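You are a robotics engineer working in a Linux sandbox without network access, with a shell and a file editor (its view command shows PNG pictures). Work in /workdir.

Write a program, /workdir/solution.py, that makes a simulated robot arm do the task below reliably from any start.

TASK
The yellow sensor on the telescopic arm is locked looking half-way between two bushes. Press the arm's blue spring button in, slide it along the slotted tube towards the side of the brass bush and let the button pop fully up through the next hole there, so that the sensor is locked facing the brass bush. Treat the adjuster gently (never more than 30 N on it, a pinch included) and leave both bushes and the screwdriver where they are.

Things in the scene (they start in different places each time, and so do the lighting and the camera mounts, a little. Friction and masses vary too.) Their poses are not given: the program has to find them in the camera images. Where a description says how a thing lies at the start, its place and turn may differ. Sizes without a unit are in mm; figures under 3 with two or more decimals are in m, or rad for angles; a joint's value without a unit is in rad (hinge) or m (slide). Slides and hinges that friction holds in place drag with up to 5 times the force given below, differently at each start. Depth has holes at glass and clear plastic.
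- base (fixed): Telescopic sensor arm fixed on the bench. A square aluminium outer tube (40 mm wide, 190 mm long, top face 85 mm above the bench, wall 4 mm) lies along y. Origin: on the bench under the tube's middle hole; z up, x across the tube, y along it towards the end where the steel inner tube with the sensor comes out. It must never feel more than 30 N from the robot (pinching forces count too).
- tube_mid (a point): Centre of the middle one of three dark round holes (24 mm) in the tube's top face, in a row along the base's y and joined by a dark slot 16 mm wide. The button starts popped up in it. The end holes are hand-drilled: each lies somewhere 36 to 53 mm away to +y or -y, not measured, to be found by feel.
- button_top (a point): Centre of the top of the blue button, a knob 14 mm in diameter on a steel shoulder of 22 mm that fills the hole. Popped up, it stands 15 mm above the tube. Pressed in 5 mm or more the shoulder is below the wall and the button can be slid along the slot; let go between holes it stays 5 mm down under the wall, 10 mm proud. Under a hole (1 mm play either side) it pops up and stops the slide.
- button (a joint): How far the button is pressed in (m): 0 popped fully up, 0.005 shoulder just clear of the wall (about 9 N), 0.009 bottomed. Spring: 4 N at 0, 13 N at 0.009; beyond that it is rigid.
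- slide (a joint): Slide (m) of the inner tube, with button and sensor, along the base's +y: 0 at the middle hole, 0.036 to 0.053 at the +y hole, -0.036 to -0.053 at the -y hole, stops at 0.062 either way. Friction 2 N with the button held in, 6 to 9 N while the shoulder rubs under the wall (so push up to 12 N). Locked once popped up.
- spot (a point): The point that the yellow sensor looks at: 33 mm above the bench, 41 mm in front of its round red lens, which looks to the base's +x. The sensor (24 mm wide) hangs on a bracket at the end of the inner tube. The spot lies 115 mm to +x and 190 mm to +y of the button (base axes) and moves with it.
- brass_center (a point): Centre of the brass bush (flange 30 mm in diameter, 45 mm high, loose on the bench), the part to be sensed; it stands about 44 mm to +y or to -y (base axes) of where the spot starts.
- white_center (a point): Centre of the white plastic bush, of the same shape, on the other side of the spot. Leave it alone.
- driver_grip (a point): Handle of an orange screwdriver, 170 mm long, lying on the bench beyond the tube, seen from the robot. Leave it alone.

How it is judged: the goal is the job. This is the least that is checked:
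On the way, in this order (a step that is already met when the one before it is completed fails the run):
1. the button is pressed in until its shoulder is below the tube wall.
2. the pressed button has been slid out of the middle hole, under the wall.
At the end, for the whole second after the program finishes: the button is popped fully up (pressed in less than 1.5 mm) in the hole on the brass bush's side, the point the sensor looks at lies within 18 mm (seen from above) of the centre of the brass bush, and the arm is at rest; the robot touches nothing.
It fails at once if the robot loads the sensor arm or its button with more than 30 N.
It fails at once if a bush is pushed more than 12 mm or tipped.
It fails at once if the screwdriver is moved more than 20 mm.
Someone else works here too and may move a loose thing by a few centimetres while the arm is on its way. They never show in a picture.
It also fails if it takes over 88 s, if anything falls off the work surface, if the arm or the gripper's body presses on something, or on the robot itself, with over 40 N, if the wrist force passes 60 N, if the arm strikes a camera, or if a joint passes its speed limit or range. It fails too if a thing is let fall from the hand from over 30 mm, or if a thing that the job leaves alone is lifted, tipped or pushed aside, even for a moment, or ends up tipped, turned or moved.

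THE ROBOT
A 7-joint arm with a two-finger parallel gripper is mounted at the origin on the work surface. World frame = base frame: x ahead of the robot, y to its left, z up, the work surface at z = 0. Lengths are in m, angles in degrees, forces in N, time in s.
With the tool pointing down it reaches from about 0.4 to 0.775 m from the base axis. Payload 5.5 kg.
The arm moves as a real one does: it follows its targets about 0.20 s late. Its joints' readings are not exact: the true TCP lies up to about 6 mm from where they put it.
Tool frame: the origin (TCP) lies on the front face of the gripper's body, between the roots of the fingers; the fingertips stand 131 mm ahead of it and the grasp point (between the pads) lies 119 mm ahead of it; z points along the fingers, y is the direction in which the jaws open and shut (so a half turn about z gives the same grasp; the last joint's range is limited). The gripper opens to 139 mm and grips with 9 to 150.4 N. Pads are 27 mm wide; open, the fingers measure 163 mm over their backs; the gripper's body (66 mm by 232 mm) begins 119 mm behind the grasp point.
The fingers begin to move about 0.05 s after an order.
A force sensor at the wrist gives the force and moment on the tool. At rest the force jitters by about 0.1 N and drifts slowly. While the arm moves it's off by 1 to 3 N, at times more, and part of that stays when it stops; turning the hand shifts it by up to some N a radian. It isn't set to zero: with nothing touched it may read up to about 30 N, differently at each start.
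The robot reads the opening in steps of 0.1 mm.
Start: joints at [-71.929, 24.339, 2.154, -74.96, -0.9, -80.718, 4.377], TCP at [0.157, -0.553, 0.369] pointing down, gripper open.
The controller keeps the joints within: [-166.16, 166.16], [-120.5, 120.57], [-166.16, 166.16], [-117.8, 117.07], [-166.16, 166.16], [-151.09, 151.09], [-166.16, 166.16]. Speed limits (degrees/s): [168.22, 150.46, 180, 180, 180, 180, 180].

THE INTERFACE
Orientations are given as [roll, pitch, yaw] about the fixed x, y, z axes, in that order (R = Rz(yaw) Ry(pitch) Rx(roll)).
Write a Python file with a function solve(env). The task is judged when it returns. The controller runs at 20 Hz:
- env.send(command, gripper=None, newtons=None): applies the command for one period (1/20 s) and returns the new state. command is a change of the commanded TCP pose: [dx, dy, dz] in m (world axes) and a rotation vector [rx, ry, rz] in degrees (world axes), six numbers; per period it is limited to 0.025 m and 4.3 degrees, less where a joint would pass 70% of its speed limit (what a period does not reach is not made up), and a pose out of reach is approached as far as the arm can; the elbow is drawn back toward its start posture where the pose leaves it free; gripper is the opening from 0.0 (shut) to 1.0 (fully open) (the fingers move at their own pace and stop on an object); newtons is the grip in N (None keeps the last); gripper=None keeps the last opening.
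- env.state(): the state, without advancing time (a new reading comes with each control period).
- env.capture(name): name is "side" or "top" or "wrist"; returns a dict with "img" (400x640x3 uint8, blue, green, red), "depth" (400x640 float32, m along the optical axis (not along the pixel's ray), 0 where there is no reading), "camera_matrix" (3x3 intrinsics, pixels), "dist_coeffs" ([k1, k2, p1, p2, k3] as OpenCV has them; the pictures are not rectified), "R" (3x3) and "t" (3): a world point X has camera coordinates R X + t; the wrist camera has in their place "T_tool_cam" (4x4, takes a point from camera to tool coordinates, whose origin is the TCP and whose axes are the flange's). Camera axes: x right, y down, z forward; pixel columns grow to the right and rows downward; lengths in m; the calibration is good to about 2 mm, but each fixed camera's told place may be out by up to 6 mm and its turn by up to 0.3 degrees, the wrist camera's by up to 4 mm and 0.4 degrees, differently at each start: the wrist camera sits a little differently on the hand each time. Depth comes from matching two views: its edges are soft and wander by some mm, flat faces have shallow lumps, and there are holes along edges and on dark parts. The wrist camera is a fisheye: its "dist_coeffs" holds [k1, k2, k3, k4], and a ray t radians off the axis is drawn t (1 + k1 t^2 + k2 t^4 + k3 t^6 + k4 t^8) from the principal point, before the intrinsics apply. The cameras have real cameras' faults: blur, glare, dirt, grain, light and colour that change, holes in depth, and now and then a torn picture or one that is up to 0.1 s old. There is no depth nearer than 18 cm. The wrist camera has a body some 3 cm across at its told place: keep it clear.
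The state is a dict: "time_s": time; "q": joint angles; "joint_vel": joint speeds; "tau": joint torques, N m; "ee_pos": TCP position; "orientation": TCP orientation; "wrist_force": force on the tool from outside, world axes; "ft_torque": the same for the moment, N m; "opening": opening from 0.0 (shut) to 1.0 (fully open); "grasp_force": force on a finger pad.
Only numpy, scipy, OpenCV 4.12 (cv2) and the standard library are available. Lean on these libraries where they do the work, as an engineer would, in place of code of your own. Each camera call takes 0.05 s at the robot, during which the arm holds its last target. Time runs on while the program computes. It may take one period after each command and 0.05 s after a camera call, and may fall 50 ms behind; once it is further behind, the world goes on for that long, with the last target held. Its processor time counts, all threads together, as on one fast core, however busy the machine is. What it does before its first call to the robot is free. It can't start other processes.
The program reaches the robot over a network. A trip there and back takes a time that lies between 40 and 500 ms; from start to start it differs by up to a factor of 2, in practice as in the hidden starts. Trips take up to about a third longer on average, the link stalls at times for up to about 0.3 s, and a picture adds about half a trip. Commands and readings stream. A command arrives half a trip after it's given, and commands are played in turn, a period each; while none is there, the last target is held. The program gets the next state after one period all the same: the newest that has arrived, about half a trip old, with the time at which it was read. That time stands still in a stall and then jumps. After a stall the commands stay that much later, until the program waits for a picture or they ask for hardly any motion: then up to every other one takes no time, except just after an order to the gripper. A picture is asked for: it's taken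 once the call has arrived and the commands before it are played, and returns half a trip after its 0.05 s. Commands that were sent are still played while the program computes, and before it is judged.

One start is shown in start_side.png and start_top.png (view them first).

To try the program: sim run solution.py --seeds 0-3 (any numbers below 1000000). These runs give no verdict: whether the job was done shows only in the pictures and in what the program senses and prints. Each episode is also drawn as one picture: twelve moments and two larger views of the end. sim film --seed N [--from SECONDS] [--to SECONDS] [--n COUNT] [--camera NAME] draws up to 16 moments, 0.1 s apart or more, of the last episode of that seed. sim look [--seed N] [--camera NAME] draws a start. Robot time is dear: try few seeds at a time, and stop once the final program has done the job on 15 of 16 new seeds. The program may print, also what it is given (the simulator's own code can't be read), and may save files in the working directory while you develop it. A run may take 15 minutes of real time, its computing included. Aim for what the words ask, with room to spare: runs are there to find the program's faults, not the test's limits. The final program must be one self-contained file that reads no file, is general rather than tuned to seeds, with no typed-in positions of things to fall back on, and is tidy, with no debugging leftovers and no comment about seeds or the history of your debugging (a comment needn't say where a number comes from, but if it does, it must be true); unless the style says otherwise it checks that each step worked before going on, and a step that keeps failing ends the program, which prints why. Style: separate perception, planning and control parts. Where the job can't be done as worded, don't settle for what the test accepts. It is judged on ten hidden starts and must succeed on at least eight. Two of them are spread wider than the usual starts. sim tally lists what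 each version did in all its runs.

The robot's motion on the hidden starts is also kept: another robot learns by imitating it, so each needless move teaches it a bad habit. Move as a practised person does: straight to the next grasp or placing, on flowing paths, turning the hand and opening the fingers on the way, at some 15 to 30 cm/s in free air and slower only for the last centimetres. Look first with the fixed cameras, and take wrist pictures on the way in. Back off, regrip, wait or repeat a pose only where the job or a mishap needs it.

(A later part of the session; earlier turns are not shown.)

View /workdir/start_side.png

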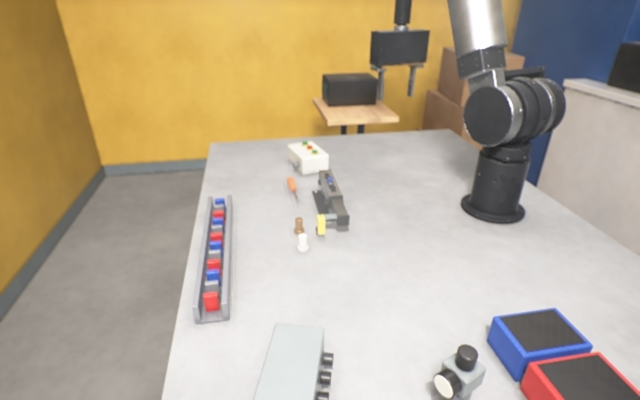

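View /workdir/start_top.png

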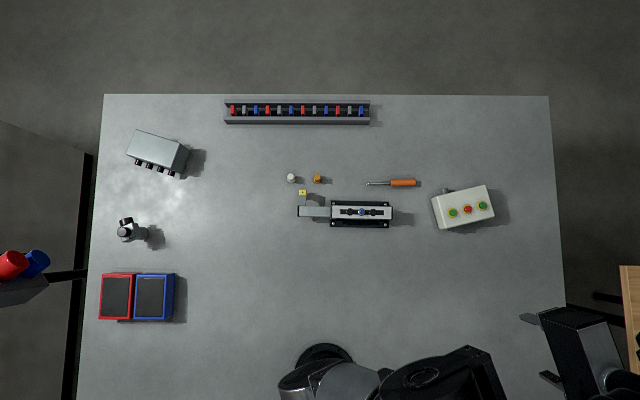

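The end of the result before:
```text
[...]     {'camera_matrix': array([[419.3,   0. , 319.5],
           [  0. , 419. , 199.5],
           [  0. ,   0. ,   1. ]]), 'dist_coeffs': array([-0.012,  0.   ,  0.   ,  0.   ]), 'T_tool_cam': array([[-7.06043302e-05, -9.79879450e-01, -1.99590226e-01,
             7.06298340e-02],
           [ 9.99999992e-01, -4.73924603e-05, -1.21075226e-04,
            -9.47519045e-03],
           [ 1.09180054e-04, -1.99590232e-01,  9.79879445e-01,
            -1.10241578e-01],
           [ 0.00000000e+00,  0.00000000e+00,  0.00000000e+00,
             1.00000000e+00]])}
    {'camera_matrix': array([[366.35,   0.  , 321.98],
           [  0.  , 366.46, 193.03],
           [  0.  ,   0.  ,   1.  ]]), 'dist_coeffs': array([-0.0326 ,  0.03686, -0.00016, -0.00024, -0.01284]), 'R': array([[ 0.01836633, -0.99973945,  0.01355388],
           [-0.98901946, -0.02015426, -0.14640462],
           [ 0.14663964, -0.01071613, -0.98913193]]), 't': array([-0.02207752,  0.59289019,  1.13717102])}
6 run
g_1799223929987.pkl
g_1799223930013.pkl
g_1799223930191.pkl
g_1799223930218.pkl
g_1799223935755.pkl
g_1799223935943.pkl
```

```bash
cd /workdir; cat > dev/v.py <<'E'
import pickle,glob,cv2,numpy as np
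rows=[]
for f in sorted(glob.glob('data/g_*.pkl')):
    c=pickle.load(open(f,'rb'))['top']
    v,u=np.mgrid[:400,:640]
    n=cv2.undistortPoints(np.stack([u,v],-1).reshape(-1,1,2).astype(np.float32),c['camera_matrix'],c['dist_coeffs']).reshape(400,640,2)
    P=np.dstack([n,np.ones((400,640))])*c['depth'][...,None]
    W=(P-c['t'])@c['R']
    z=W[...,2]
    h=cv2.applyColorMap(np.clip((z+.01)/.12*255,0,255).astype(np.uint8),cv2.COLORMAP_JET);h[c['depth']==0]=0
    s=np.s_[135:275,185:435]
    rows.append(cv2.resize(np.hstack([c['img'][s],h[s]]),None,fx=3,fy=3,interpolation=cv2.INTER_NEAREST))
cv2.imwrite('m.png',np.vstack(rows[:3]));cv2.imwrite('m2.png',np.vstack(rows[3:]))
E
python3 dev/v.py
```

View /workdir/m.png

View /workdir/m2.png

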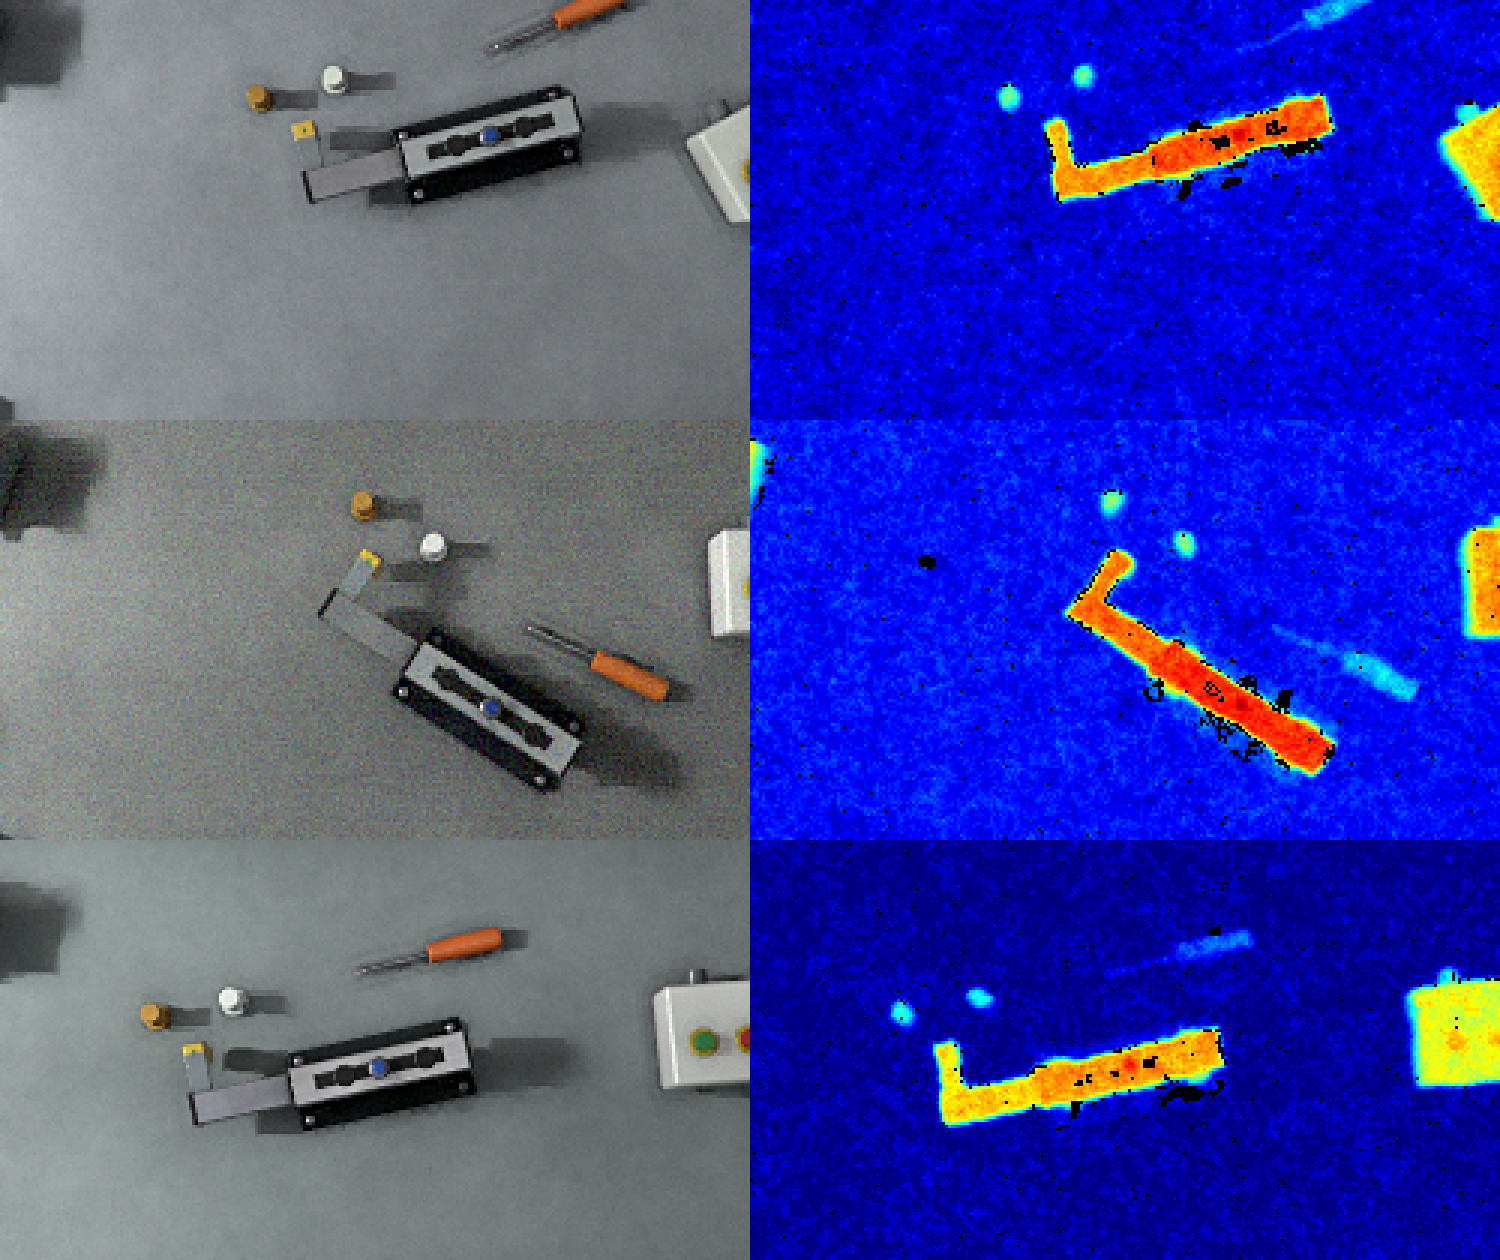

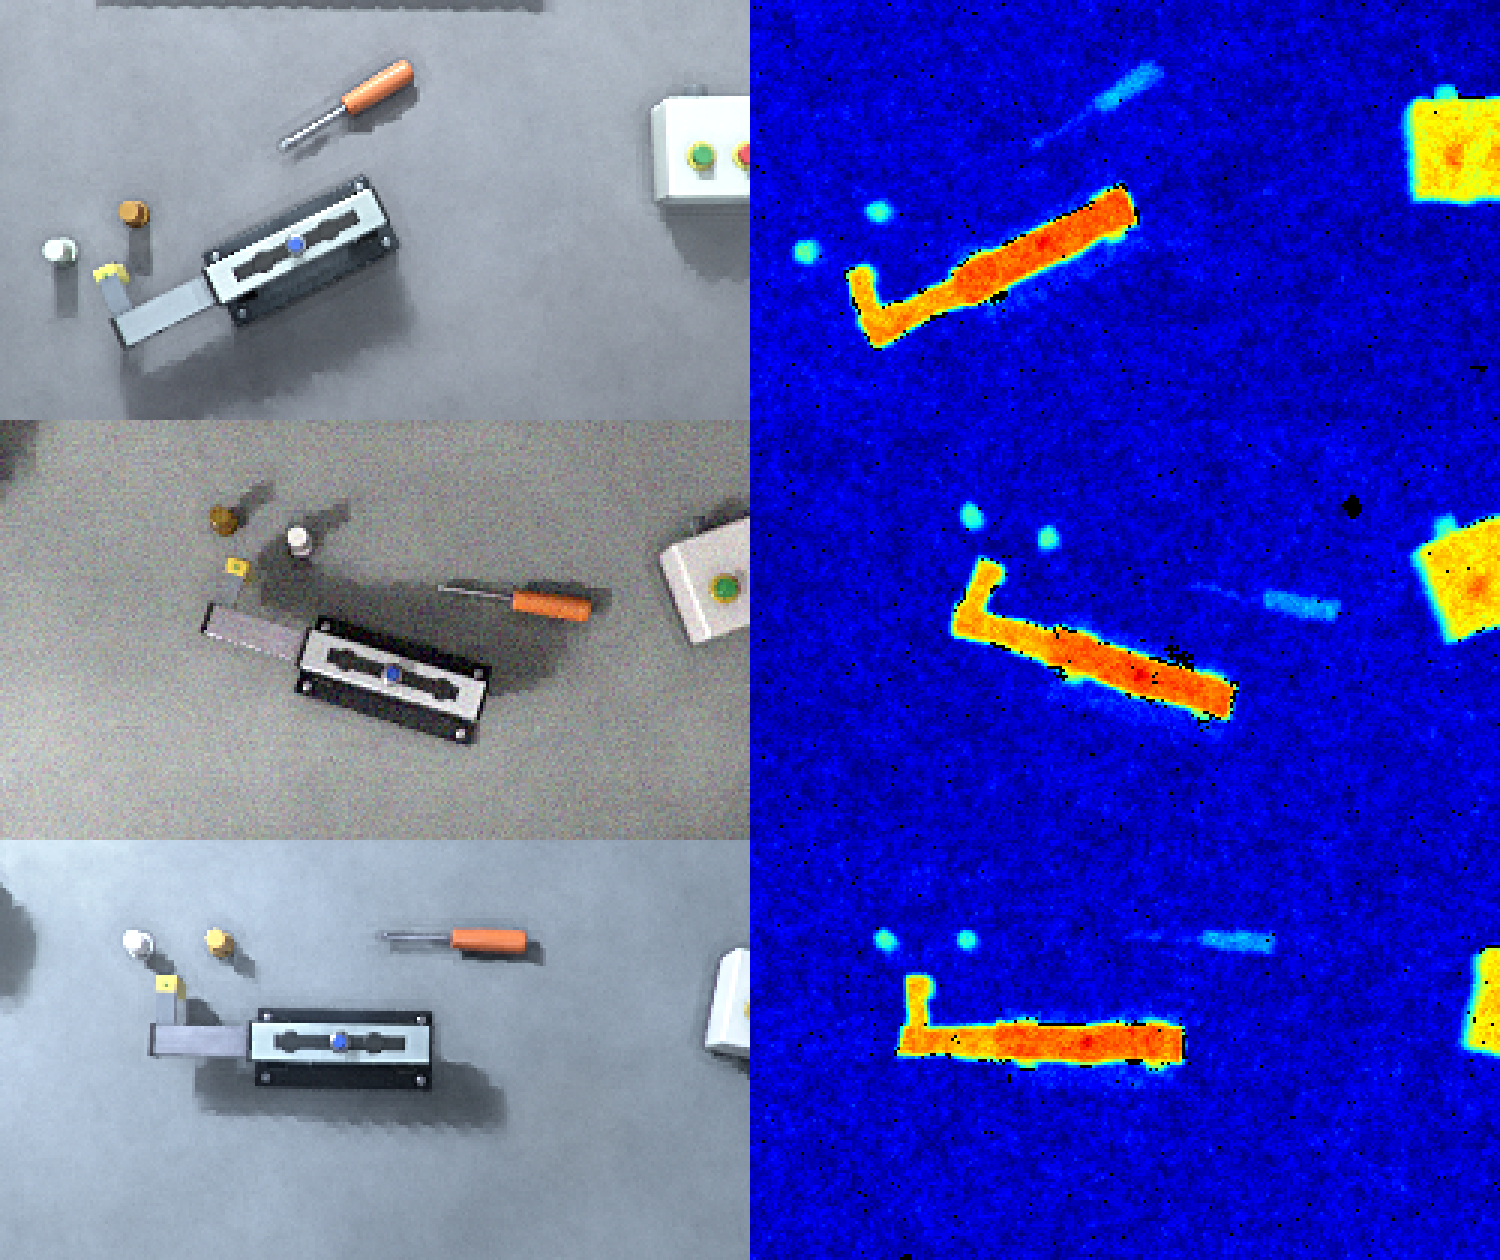

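```bash
cd /workdir; cat > dev/base.py <<'E'
import pickle,time,cv2,numpy as np
from scipy.spatial.transform import Rotation as Rot
def coarse(c):
    v,u=np.mgrid[:400,:640]
    n=cv2.undistortPoints(np.stack([u,v],-1).reshape(-1,1,2).astype(np.float32),c['camera_matrix'],c['dist_coeffs']).reshape(400,640,2)
    rays=np.dstack([n,np.ones((400,640))])@c['R']; o=-c['t']@c['R']
    W=o+rays*c['depth'][...,None]; z=W[...,2]; ok=c['depth']>0
    m=(ok&(z>.06)&(z<.125)).astype(np.uint8); m=cv2.morphologyEx(m,cv2.MORPH_CLOSE,np.ones((5,5)))
    img=cv2.GaussianBlur(c['img'],(0,0),.8).astype(float); blue=(img[...,0]-img[...,2])/(img.sum(2)+30)
    N,lab=cv2.connectedComponents(m)
    for i in range(1,N):
        k=(lab==i); P=W[k&ok&(z>.06)][:,:2]
        if len(P)<400: continue
        (cx,cy),(a,b),_=cv2.minAreaRect(P.astype(np.float32))
        if not(.27<max(a,b)<.35 and .07<min(a,b)<.13 and .3<cx<.85): continue
        bb=np.where(k,blue,0); j=np.unravel_index(bb.argmax(),bb.shape)
        w=(bb>bb.max()*.6)&(np.hypot(v-j[0],u-j[1])<5); r=rays[w].mean(0); B=o+r*(.1-o[2])/r[2]
        Q=P-B[:2]; Qn=Q[np.linalg.norm(Q,axis=1)<.16]; ax=np.linalg.svd(Qn-Qn.mean(0),full_matrices=False)[2][0]
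        if (Q@ax).mean()<0: ax=-ax
        ex=np.array([ax[1],-ax[0]]); s=[]
        for sg in(1,-1):
            p=B[:2]+.115*ex+(.19+sg*.044)*ax
            kk=(np.linalg.norm(W[...,:2]-p,axis=2)<.02)&(z>.025)&ok
            s.append(-blue[kk].mean())
        return B,np.arctan2(ex[1],ex[0]),(1 if s[0]>s[1] else -1)
class A:
    def __init__(s,env):
        s.env=env; s.st=env.state(); s.p=s.st['ee_pos'].copy(); s.R=Rot.from_euler('xyz',s.st['orientation'],degrees=True); s.log=[]; s.caps=[]; s.tag=''
    def step(s,p=None,R=None,**k):
        p=s.p if p is None else p; R=s.R if R is None else R
        s.st=s.env.send(np.r_[p-s.p,(R*s.R.inv()).as_rotvec(degrees=True)],**k); s.p=np.array(p); s.R=R
        s.log.append((s.tag,s.p.copy(),s.st)); return s.st
    def move(s,p,T,R=None,lin=False,**k):
        p0,R0=s.p.copy(),s.R; rv=((R or R0)*R0.inv()).as_rotvec() if R is not None else np.zeros(3); n=max(1,int(T*20))
        for i in range(1,n+1):
            t=i/n; a=t if lin else t**3*(10-15*t+6*t*t)
            s.step(p0+a*(p-p0),Rot.from_rotvec(a*rv)*R0,**(k if i==1 else {}))
    def hold(s,T,**k):
        for i in range(int(T*20)): s.step(**(k if i==0 else {}))
    def cap(s,n='wrist'):
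        c=s.env.capture(n); s.st=s.env.state(); c['st']=s.st; c['cmd']=s.p.copy(); c['name']=n; s.caps.append(c); return c
    def save(s,name,**k): pickle.dump(dict(log=s.log,caps=s.caps,**k),open('/workdir/data/%s.pkl'%name,'wb'))
def wrist_pose(c):
    T=np.eye(4); T[:3,:3]=Rot.from_euler('xyz',c['st']['orientation'],degrees=True).as_matrix(); T[:3,3]=c['st']['ee_pos']; return T@c['T_tool_cam']
def ortho(c,B,yaw,z,res=.00025,hx=.04,hy=.11):
    T=wrist_pose(c); x,y=np.meshgrid(np.arange(hx,-hx,-res),np.arange(hy,-hy,-res),indexing='ij')
    P=np.stack([B[0]+x*np.cos(yaw)-y*np.sin(yaw),B[1]+x*np.sin(yaw)+y*np.cos(yaw),z+0*x],-1)
    Q=(P-T[:3,3])@T[:3,:3]
    uv=cv2.fisheye.projectPoints(Q.reshape(-1,1,3),np.zeros(3),np.zeros(3),c['camera_matrix'],c['dist_coeffs'])[0].reshape(*x.shape,2).astype(np.float32)
    return cv2.remap(c['img'],uv,None,cv2.INTER_CUBIC),P
def button(c,B,yaw):
    im,P=ortho(c,B,yaw,.1,hx=.03,hy=.03); im=cv2.GaussianBlur(im,(0,0),2).astype(float); b=(im[...,0]-im[...,2])/(im.sum(2)+30)
    return P[b>.55*b.max()].mean(0)
E
cat dev/base.py > dev/e1.py; cat >> dev/e1.py <<'E'
def solve(env):
    a=A(env); B,yaw,side=coarse(a.cap('top')); print(B,np.degrees(yaw),side)
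    R=Rot.from_euler('xyz',[np.pi,0,yaw]); Z=np.array([0,0,1.]); d=side*np.array([-np.sin(yaw),np.cos(yaw),0])
    a.tag='go'; a.move(B+Z*(.131+.07),3.5,R,gripper=0.0,newtons=20); a.hold(.5); c=a.cap(); B1=button(c,B,yaw); print(B1)
    a.move(B1+Z*(.131+.02),1); a.hold(.5); a.cap(); a.hold(.5)
    f0=a.st['wrist_force'].copy(); a.tag='down'
    for i in range(300):
        st=a.step(a.p-Z*.0002)
        if (st['wrist_force']-f0)[2]>8.5: break
    a.tag='hold'; a.hold(1)
    a.tag='down2'
    for i in range(100):
        if (a.st['wrist_force']-f0)[2]>11: break
        st=a.step(a.p-Z*.00005)
    a.tag='hold2'; a.hold(1); a.cap()
    a.tag='slide'
    for i in range(80):
        st=a.step(a.p+d*(.0001 if i<40 else .0004))
        if np.linalg.norm(st['wrist_force']-f0)>20: break
    a.tag='hold3'; a.hold(1); a.cap()
    a.tag='up'; a.move(a.p+Z*.012,3,lin=True); a.hold(1); a.cap()
    a.move(a.p+Z*.03,1,gripper=.2); a.hold(1); a.cap()
    a.save('e1',B=B,B1=B1,yaw=yaw,d=d,f0=f0)
E
python3 -c "
import sys;sys.path.insert(0,'dev')
from base import *
import glob
for f in sorted(glob.glob('data/g_*')): print(coarse(pickle.load(open(f,'rb'))['top']))" && sim run dev/e1.py --seeds 1
```

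```text
(array([ 0.59554449, -0.08834783,  0.1       ]), np.float64(0.2967065710449746), 1)
(array([ 0.44944713, -0.05646809,  0.1       ]), np.float64(-0.56574283444509), 1)
(array([0.53203837, 0.02502361, 0.1       ]), np.float64(0.1963468570744094), 1)
(array([0.50016963, 0.10860186, 0.1       ]), np.float64(0.48136012368262626), -1)
(array([0.50506117, 0.00864566, 0.1       ]), np.float64(-0.28632407533455484), 1)
(array([0.53704429, 0.06687619, 0.1       ]), np.float64(-0.019856903915993127), -1)
seed 1: ran (31.17 s, 0.07 s of it while the program computed)
  peaks (forces smoothed over 0.04 s; joint_speed as a share of its limit): {'wrist_N': 13.75, 'joint_speed': 0.23}
  printed:
    [0.50016963 0.10860186 0.1       ] 27.57990351290979 -1
    [0.50345512 0.10403527 0.1       ]
seed 1 drawn, picture: /workdir/pics/film_7_1.png
1 run
```

```bash
cd /workdir; cat > dev/show.py <<'E'
import sys;sys.path.insert(0,'dev')
from base import *
D=pickle.load(open('data/%s.pkl'%sys.argv[1],'rb')); d=D['d'];B=D['B1'];e=np.cross(d,[0,0,1]);k=int(sys.argv[2])
for i,(tag,p,st) in enumerate(D['log']):
    if tag in('go','') or i%k: continue
    f=st['wrist_force']-D['f0'];q=st['ee_pos']-B;p=p-B
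    print('%-6s %.2f cmd %6.2f %6.2f | pos %6.2f %6.2f %6.2f | F %5.1f %5.1f %5.1f | op %.1f g %.1f'%(tag,st['time_s'],p@d*1e3,p[2]*1e3-131,q@d*1e3,q@e*1e3,q[2]*1e3-131,f@d,f@e,f[2],st['opening']*139,st['grasp_force']))
im=[c['img'] for c in D['caps'] if c['name']=='wrist']
if len(im)%2: im.append(im[0]*0)
cv2.imwrite('m.png',np.vstack([np.hstack(im[i:i+2]) for i in range(0,len(im),2)]))
E
python3 dev/show.py e1 3
```

View /workdir/m.png

View /workdir/pics/film_7_1.png

```text
down   7.70 cmd   0.00  19.80 | pos   0.13  -0.04  20.13 | F   0.1  -0.0   0.2 | op 0.5 g 0.0
down   7.87 cmd   0.00  19.20 | pos   0.09  -0.11  20.01 | F  -0.0   0.0   0.2 | op 0.5 g 0.0
down   8.01 cmd   0.00  18.60 | pos  -0.03  -0.17  19.95 | F  -0.1   0.0   0.2 | op 0.5 g 0.0
down   8.17 cmd   0.00  18.00 | pos  -0.05  -0.03  19.91 | F  -0.0  -0.1   0.2 | op 0.5 g 0.0
down   8.32 cmd   0.00  17.40 | pos  -0.07   0.20  19.54 | F   0.0   0.3   0.1 | op 0.5 g 0.0
down   8.45 cmd   0.00  16.80 | pos  -0.09   0.49  19.08 | F  -0.1  -0.1  -0.1 | op 0.5 g 0.0
down   8.62 cmd   0.00  16.20 | pos  -0.03   0.41  18.47 | F  -0.2   0.2   0.1 | op 0.5 g 0.0
down   8.77 cmd   0.00  15.60 | pos  -0.04   0.24  17.87 | F   0.0   0.1   0.2 | op 0.5 g 0.0
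down   8.92 cmd   0.00  15.00 | pos  -0.03   0.17  17.27 | F  -0.4   0.4   0.1 | op 0.5 g 0.0
down   9.06 cmd   0.00  14.40 | pos  -0.02   0.13  16.71 | F  -0.1   0.2   0.0 | op 0.5 g 0.0
down   9.22 cmd   0.00  13.80 | pos  -0.02   0.11  16.08 | F  -0.0   0.1   0.3 | op 0.5 g 0.0
down   9.36 cmd   0.00  13.20 | pos  -0.02   0.10  15.52 | F  -0.1   0.3   0.1 | op 0.5 g 0.0
down   9.52 cmd   0.00  12.60 | pos  -0.01   0.09  14.88 | F  -0.2   0.1   0.2 | op 0.5 g 0.0
down   9.67 cmd   0.00  12.00 | pos  -0.01   0.09  14.28 | F  -0.1  -0.0   0.1 | op 0.5 g 0.0
down   9.81 cmd   0.00  11.40 | pos  -0.01   0.09  13.72 | F  -0.1   0.2   0.4 | op 0.5 g 0.0
down   9.96 cmd   0.00  10.80 | pos  -0.02   0.09  13.12 | F  -0.2   0.4   0.2 | op 0.5 g 0.0
down   10.07 cmd   0.00  10.20 | pos  -0.01   0.08  12.65 | F  -0.0   0.2   0.2 | op 0.5 g 0.0
down   10.25 cmd   0.00   9.60 | pos  -0.01   0.09  11.96 | F   0.1   0.2   0.1 | op 0.5 g 0.0
down   10.38 cmd   0.00   9.00 | pos  -0.01   0.09  11.45 | F  -0.1   0.0   0.1 | op 0.5 g 0.0
down   10.57 cmd   0.00   8.40 | pos  -0.01   0.09  10.68 | F  -0.1   0.0  -0.1 | op 0.5 g 0.0
down   10.72 cmd   0.00   7.80 | pos  -0.01   0.08  10.08 | F  -0.1   0.2   0.1 | op 0.5 g 0.0
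down   10.85 cmd   0.00   7.20 | pos  -0.01   0.09   9.56 | F  -0.2  -0.0   0.1 | op 0.5 g 0.0
down   11.02 cmd   0.00   6.60 | pos  -0.02   0.09   8.88 | F  -0.1  -0.1   0.1 | op 0.5 g 0.0
down   11.16 cmd   0.00   6.00 | pos  -0.00   0.09   8.32 | F  -0.0  -0.2  -0.3 | op 0.5 g 0.0
down   11.29 cmd   0.00   5.40 | pos  -0.01   0.09   7.78 | F   0.3  -0.1  -0.1 | op 0.5 g 0.0
down   11.44 cmd   0.00   4.80 | pos  -0.01   0.09   7.18 | F   0.3   0.0  -0.0 | op 0.5 g 0.0
down   11.62 cmd   0.00   4.20 | pos  -0.01   0.08   6.46 | F   0.1   0.0  -0.2 | op 0.5 g 0.0
down   11.77 cmd   0.00   3.60 | pos   0.01   0.05   5.91 | F   0.1  -0.0  -0.0 | op 0.5 g 0.0
down   11.91 cmd   0.00   3.00 | pos   0.01   0.01   5.37 | F   0.1   0.1  -0.1 | op 0.5 g 0.0
down   12.07 cmd   0.00   2.40 | pos   0.03  -0.07   4.76 | F   0.2   0.1  -0.2 | op 0.5 g 0.0
down   12.19 cmd   0.00   1.80 | pos   0.04  -0.12   4.32 | F   0.0   0.1   0.1 | op 0.5 g 0.0
down   12.31 cmd   0.00   1.20 | pos   0.05  -0.19   3.90 | F   0.0   0.1   0.1 | op 0.5 g 0.0
down   12.46 cmd   0.00   0.60 | pos   0.08  -0.25   3.46 | F  -0.4   1.1   4.2 | op 0.5 g 1.9
down   12.66 cmd   0.00  -0.00 | pos   0.08  -0.21   2.59 | F  -0.6   0.8   5.1 | op 0.5 g 2.4
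down   12.82 cmd   0.00  -0.60 | pos   0.06  -0.21   1.86 | F  -0.8   0.3   5.8 | op 0.5 g 2.7
down   12.97 cmd   0.00  -1.20 | pos   0.08  -0.22   1.29 | F  -0.4   0.2   6.2 | op 0.5 g 3.0
down   13.10 cmd   0.00  -1.80 | pos   0.08  -0.22   0.82 | F  -0.5   0.4   6.7 | op 0.5 g 3.3
down   13.25 cmd   0.00  -2.40 | pos   0.09  -0.23   0.25 | F  -0.7   0.4   7.4 | op 0.5 g 3.5
down   13.38 cmd   0.00  -3.00 | pos   0.08  -0.24  -0.23 | F  -0.9   0.4   7.9 | op 0.5 g 3.8
hold   13.57 cmd   0.00  -3.40 | pos   0.09  -0.24  -0.96 | F  -0.8   0.5   8.6 | op 0.5 g 4.1
hold   13.69 cmd   0.00  -3.40 | pos   0.09  -0.25  -1.43 | F  -0.9   0.6   8.9 | op 0.5 g 4.4
hold   13.87 cmd   0.00  -3.40 | pos   0.10  -0.26  -2.10 | F  -1.1   0.4   9.4 | op 0.5 g 4.7
hold   13.99 cmd   0.00  -3.40 | pos   0.10  -0.26  -2.57 | F  -1.0   0.5   9.8 | op 0.5 g 4.9
hold   14.13 cmd   0.00  -3.40 | pos   0.11  -0.26  -2.88 | F  -1.3   0.7  10.1 | op 0.5 g 5.1
hold   14.30 cmd   0.00  -3.40 | pos   0.09  -0.22  -2.99 | F  -1.0   0.1  10.3 | op 0.5 g 5.1
hold   14.46 cmd   0.00  -3.40 | pos   0.08  -0.19  -3.06 | F  -1.0  -0.5  10.1 | op 0.5 g 5.2
down2  14.62 cmd   0.00  -3.50 | pos   0.06  -0.13  -3.16 | F  -0.8  -1.3  10.4 | op 0.5 g 5.2
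down2  14.71 cmd   0.00  -3.65 | pos   0.06  -0.11  -3.20 | F  -0.6  -1.7  10.4 | op 0.5 g 5.3
down2  14.93 cmd   0.00  -3.80 | pos   0.05  -0.09  -3.25 | F  -0.5  -1.7  10.6 | op 0.5 g 5.3
down2  15.06 cmd   0.00  -3.95 | pos   0.06  -0.08  -3.28 | F  -0.5  -2.2  10.4 | op 0.5 g 5.3
down2  15.20 cmd   0.00  -4.10 | pos   0.05  -0.09  -3.37 | F  -0.4  -1.9  10.6 | op 0.5 g 5.3
down2  15.38 cmd   0.00  -4.25 | pos   0.05  -0.09  -3.54 | F  -0.4  -1.9  10.7 | op 0.5 g 5.4
hold2  15.48 cmd   0.00  -4.35 | pos   0.05  -0.08  -3.65 | F  -0.5  -1.9  10.8 | op 0.5 g 5.5
hold2  15.68 cmd   0.00  -4.35 | pos   0.05  -0.08  -3.84 | F  -0.5  -1.8  11.1 | op 0.5 g 5.6
hold2  15.82 cmd   0.00  -4.35 | pos   0.05  -0.08  -3.98 | F  -0.5  -1.9  11.0 | op 0.5 g 5.6
hold2  15.92 cmd   0.00  -4.35 | pos   0.06  -0.09  -4.06 | F  -0.8  -1.9  11.2 | op 0.5 g 5.7
hold2  16.12 cmd   0.00  -4.35 | pos   0.06  -0.10  -4.14 | F  -0.8  -1.4  11.3 | op 0.5 g 5.7
hold2  16.27 cmd   0.00  -4.35 | pos   0.06  -0.11  -4.14 | F  -0.8  -1.3  11.3 | op 0.5 g 5.7
hold2  16.40 cmd   0.00  -4.35 | pos   0.06  -0.09  -4.16 | F  -0.5  -1.4  11.3 | op 0.5 g 5.7
slide  17.10 cmd   0.20  -4.35 | pos   0.06  -0.10  -4.17 | F  -0.9  -1.2  11.4 | op 0.5 g 5.7
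slide  17.28 cmd   0.50  -4.35 | pos   0.06  -0.11  -4.17 | F  -0.7  -1.4  11.5 | op 0.5 g 5.7
slide  17.38 cmd   0.80  -4.35 | pos   0.06  -0.10  -4.17 | F  -0.8  -1.1  11.3 | op 0.5 g 5.7
slide  17.57 cmd   1.10  -4.35 | pos   0.09  -0.12  -4.14 | F  -1.1  -0.7  11.3 | op 0.5 g 5.7
slide  17.72 cmd   1.40  -4.35 | pos   0.12  -0.12  -4.19 | F  -1.5  -0.7  11.3 | op 0.5 g 5.7
slide  17.88 cmd   1.70  -4.35 | pos   0.17  -0.16  -4.29 | F  -2.0  -0.2  11.8 | op 0.5 g 5.8
slide  18.01 cmd   2.00  -4.35 | pos   0.24  -0.19  -4.33 | F  -2.7   0.3  11.5 | op 0.5 g 5.8
slide  18.18 cmd   2.30  -4.35 | pos   0.30  -0.23  -4.42 | F  -3.3   1.1  11.8 | op 0.5 g 5.8
slide  18.32 cmd   2.60  -4.35 | pos   0.34  -0.25  -4.47 | F  -3.7   1.5  11.8 | op 0.5 g 5.9
slide  18.48 cmd   2.90  -4.35 | pos   0.39  -0.29  -4.52 | F  -4.1   2.1  11.8 | op 0.5 g 5.9
slide  18.61 cmd   3.20  -4.35 | pos   0.44  -0.30  -4.57 | F  -4.8   2.3  11.7 | op 0.5 g 5.9
slide  18.79 cmd   3.50  -4.35 | pos   0.57  -0.30  -4.61 | F  -5.6   2.2  11.9 | op 0.5 g 5.9
slide  18.93 cmd   3.80  -4.35 | pos   0.65  -0.30  -4.64 | F  -6.3   2.0  11.9 | op 0.5 g 5.9
slide  19.03 cmd   4.40  -4.35 | pos   0.76  -0.31  -4.66 | F  -6.3   2.4  12.2 | op 0.5 g 5.9
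slide  19.23 cmd   5.60  -4.35 | pos   1.22  -0.31  -4.66 | F  -6.3   2.2  12.0 | op 0.5 g 5.9
slide  19.38 cmd   6.80  -4.35 | pos   1.55  -0.31  -4.66 | F  -6.3   2.1  11.9 | op 0.5 g 5.9
slide  19.52 cmd   8.00  -4.35 | pos   1.88  -0.31  -4.65 | F  -6.2   2.2  12.0 | op 0.5 g 5.9
slide  19.68 cmd   9.20  -4.35 | pos   2.67  -0.32  -4.64 | F  -6.5   2.6  11.9 | op 0.5 g 5.9
slide  19.81 cmd  10.40  -4.35 | pos   3.60  -0.30  -4.65 | F  -6.1   2.4  11.8 | op 0.5 g 5.9
slide  19.97 cmd  11.60  -4.35 | pos   4.85  -0.29  -4.67 | F  -6.6   2.0  11.8 | op 0.5 g 6.0
slide  20.14 cmd  12.80  -4.35 | pos   6.27  -0.28  -4.67 | F  -6.6   2.4  11.8 | op 0.5 g 6.0
slide  20.28 cmd  14.00  -4.35 | pos   7.38  -0.28  -4.67 | F  -6.6   2.4  11.7 | op 0.5 g 6.0
slide  20.42 cmd  15.20  -4.35 | pos   8.46  -0.27  -4.67 | F  -6.6   1.9  11.6 | op 0.5 g 6.0
slide  20.57 cmd  16.40  -4.35 | pos   9.66  -0.27  -4.68 | F  -6.3   2.2  11.8 | op 0.5 g 6.0
slide  20.72 cmd  17.60  -4.35 | pos  10.86  -0.27  -4.68 | F  -6.2   2.4  12.0 | op 0.5 g 6.0
slide  20.88 cmd  18.80  -4.35 | pos  12.20  -0.26  -4.68 | F  -6.3   2.6  11.9 | op 0.5 g 6.0
slide  20.99 cmd  20.00  -4.35 | pos  13.07  -0.26  -4.68 | F  -6.4   2.2  11.7 | op 0.5 g 6.0
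hold3  21.18 cmd  20.00  -4.35 | pos  14.65  -0.24  -4.68 | F  -6.2   2.3  11.6 | op 0.5 g 6.0
hold3  21.27 cmd  20.00  -4.35 | pos  15.39  -0.23  -4.68 | F  -6.6   2.0  11.9 | op 0.5 g 6.0
hold3  21.48 cmd  20.00  -4.35 | pos  17.11  -0.22  -4.66 | F  -6.7   2.2  11.8 | op 0.5 g 6.0
hold3  21.62 cmd  20.00  -4.35 | pos  17.88  -0.20  -4.68 | F  -6.4   2.1  11.9 | op 0.5 g 6.0
hold3  21.78 cmd  20.00  -4.35 | pos  18.09  -0.19  -4.66 | F  -6.6   1.9  11.9 | op 0.5 g 6.0
hold3  21.93 cmd  20.00  -4.35 | pos  18.14  -0.19  -4.65 | F  -6.4   2.0  11.9 | op 0.5 g 6.0
up     22.58 cmd  20.00  -4.15 | pos  18.30  -0.15  -4.65 | F  -6.4   1.4  12.0 | op 0.5 g 6.0
up     22.74 cmd  20.00  -3.55 | pos  18.30  -0.15  -4.64 | F  -6.4   1.3  12.0 | op 0.5 g 6.0
up     22.91 cmd  20.00  -2.95 | pos  18.31  -0.15  -4.65 | F  -6.6   1.2  12.1 | op 0.5 g 6.0
up     23.08 cmd  20.00  -2.35 | pos  18.30  -0.17  -4.62 | F  -6.5   1.3  12.0 | op 0.5 g 5.9
up     23.20 cmd  20.00  -1.75 | pos  18.31  -0.17  -4.48 | F  -6.3   1.0  11.9 | op 0.5 g 5.9
up     23.36 cmd  20.00  -1.15 | pos  18.32  -0.18  -4.24 | F  -6.3   0.6  11.6 | op 0.5 g 5.8
up     23.52 cmd  20.00  -0.55 | pos  18.37  -0.21  -3.98 | F  -6.5  -0.1  11.4 | op 0.5 g 5.6
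up     23.67 cmd  20.00   0.05 | pos  18.39  -0.22  -3.70 | F  -6.4  -0.3  11.0 | op 0.5 g 5.5
up     23.83 cmd  20.00   0.65 | pos  18.39  -0.20  -3.07 | F  -6.1  -0.5  10.5 | op 0.5 g 5.2
up     23.98 cmd  20.00   1.25 | pos  18.37  -0.20  -2.53 | F  -5.7  -0.6   9.7 | op 0.5 g 4.9
up     24.12 cmd  20.00   1.85 | pos  18.37  -0.19  -2.00 | F  -5.5  -0.6   9.0 | op 0.5 g 4.6
up     24.27 cmd  20.00   2.45 | pos  18.37  -0.18  -1.40 | F  -5.3  -0.5   8.8 | op 0.5 g 4.4
up     24.40 cmd  20.00   3.05 | pos  18.43  -0.14  -0.97 | F  -2.6  -0.8   1.9 | op 0.5 g 1.1
up     24.57 cmd  20.00   3.65 | pos  19.56   0.53  -0.12 | F  -0.1   0.3  -0.3 | op 0.5 g 0.0
up     24.73 cmd  20.00   4.25 | pos  19.93   0.25   1.49 | F  -0.3  -0.2   0.1 | op 0.5 g 0.0
up     24.84 cmd  20.00   4.85 | pos  20.00   0.16   2.31 | F  -0.2   0.2   0.1 | op 0.5 g 0.0
up     24.97 cmd  20.00   5.45 | pos  20.02   0.13   2.91 | F  -0.1  -0.0  -0.3 | op 0.5 g 0.0
up     25.17 cmd  20.00   6.05 | pos  20.00   0.11   3.75 | F  -0.1  -0.0   0.0 | op 0.5 g 0.0
up     25.32 cmd  20.00   6.65 | pos  20.01   0.10   4.38 | F  -0.1  -0.3   0.0 | op 0.5 g 0.0
up     25.47 cmd  20.00   7.25 | pos  19.98   0.10   4.99 | F  -0.2   0.1  -0.1 | op 0.5 g 0.0
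up     25.62 cmd  20.00   7.65 | pos  19.99   0.09   5.63 | F   0.0  -0.1  -0.3 | op 0.5 g 0.0
up     25.75 cmd  20.00   7.65 | pos  20.00   0.09   6.14 | F  -0.2  -0.2  -0.3 | op 0.5 g 0.0
up     25.88 cmd  20.00   7.65 | pos  19.99   0.09   6.68 | F  -0.2  -0.2  -0.4 | op 0.5 g 0.0
up     26.06 cmd  20.00   7.65 | pos  19.99   0.09   7.35 | F   0.3  -0.4  -0.3 | op 0.5 g 0.0
up     26.20 cmd  20.00   7.65 | pos  19.99   0.08   7.62 | F  -0.2  -0.0  -0.3 | op 0.5 g 0.0
up     26.36 cmd  20.00   7.65 | pos  19.99   0.10   7.64 | F  -0.1  -0.2  -0.5 | op 0.5 g 0.0
up     26.53 cmd  20.00   7.65 | pos  19.99   0.10   7.64 | F  -0.0   0.2  -0.4 | op 0.5 g 0.0
up     27.18 cmd  20.00   7.91 | pos  20.01   0.05   7.77 | F   0.1   0.2  -0.4 | op 0.5 g 0.0
up     27.37 cmd  20.00  10.76 | pos  20.01   0.05   7.79 | F   0.1   0.0  -0.4 | op 0.5 g 0.0
up     27.51 cmd  20.00  17.17 | pos  20.00   0.04   7.79 | F   0.1  -0.1  -0.2 | op 1.6 g 0.0
up     27.64 cmd  20.00  25.44 | pos  19.99   0.08   7.79 | F   0.1  -0.3  -0.6 | op 24.4 g 0.0
up     27.82 cmd  20.00  32.76 | pos  19.92   0.25   9.07 | F  -0.2   0.1  -0.3 | op 27.7 g 0.0
up     27.97 cmd  20.00  36.85 | pos  19.96   0.20  13.23 | F  -0.3   0.0  -0.6 | op 27.8 g 0.0
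up     28.11 cmd  20.00  37.65 | pos  20.02   0.08  19.93 | F  -0.1  -0.3  -0.1 | op 27.8 g 0.0
up     28.26 cmd  20.00  37.65 | pos  20.04  -0.04  27.85 | F   0.0   0.4   0.1 | op 27.8 g 0.0
up     28.38 cmd  20.00  37.65 | pos  20.03  -0.07  33.11 | F   0.6   0.3   0.1 | op 27.8 g 0.0
up     28.55 cmd  20.00  37.65 | pos  20.02   0.01  36.65 | F   0.1   0.3  -0.0 | op 27.8 g 0.0
up     28.70 cmd  20.00  37.65 | pos  19.99   0.13  37.27 | F   0.1   0.1  -0.5 | op 27.8 g 0.0
up     28.86 cmd  20.00  37.65 | pos  19.97   0.15  37.40 | F  -0.0   0.1  -0.4 | op 27.8 g 0.0
up     29.01 cmd  20.00  37.65 | pos  19.97   0.12  37.56 | F  -0.2  -0.1  -0.3 | op 27.8 g 0.0
```

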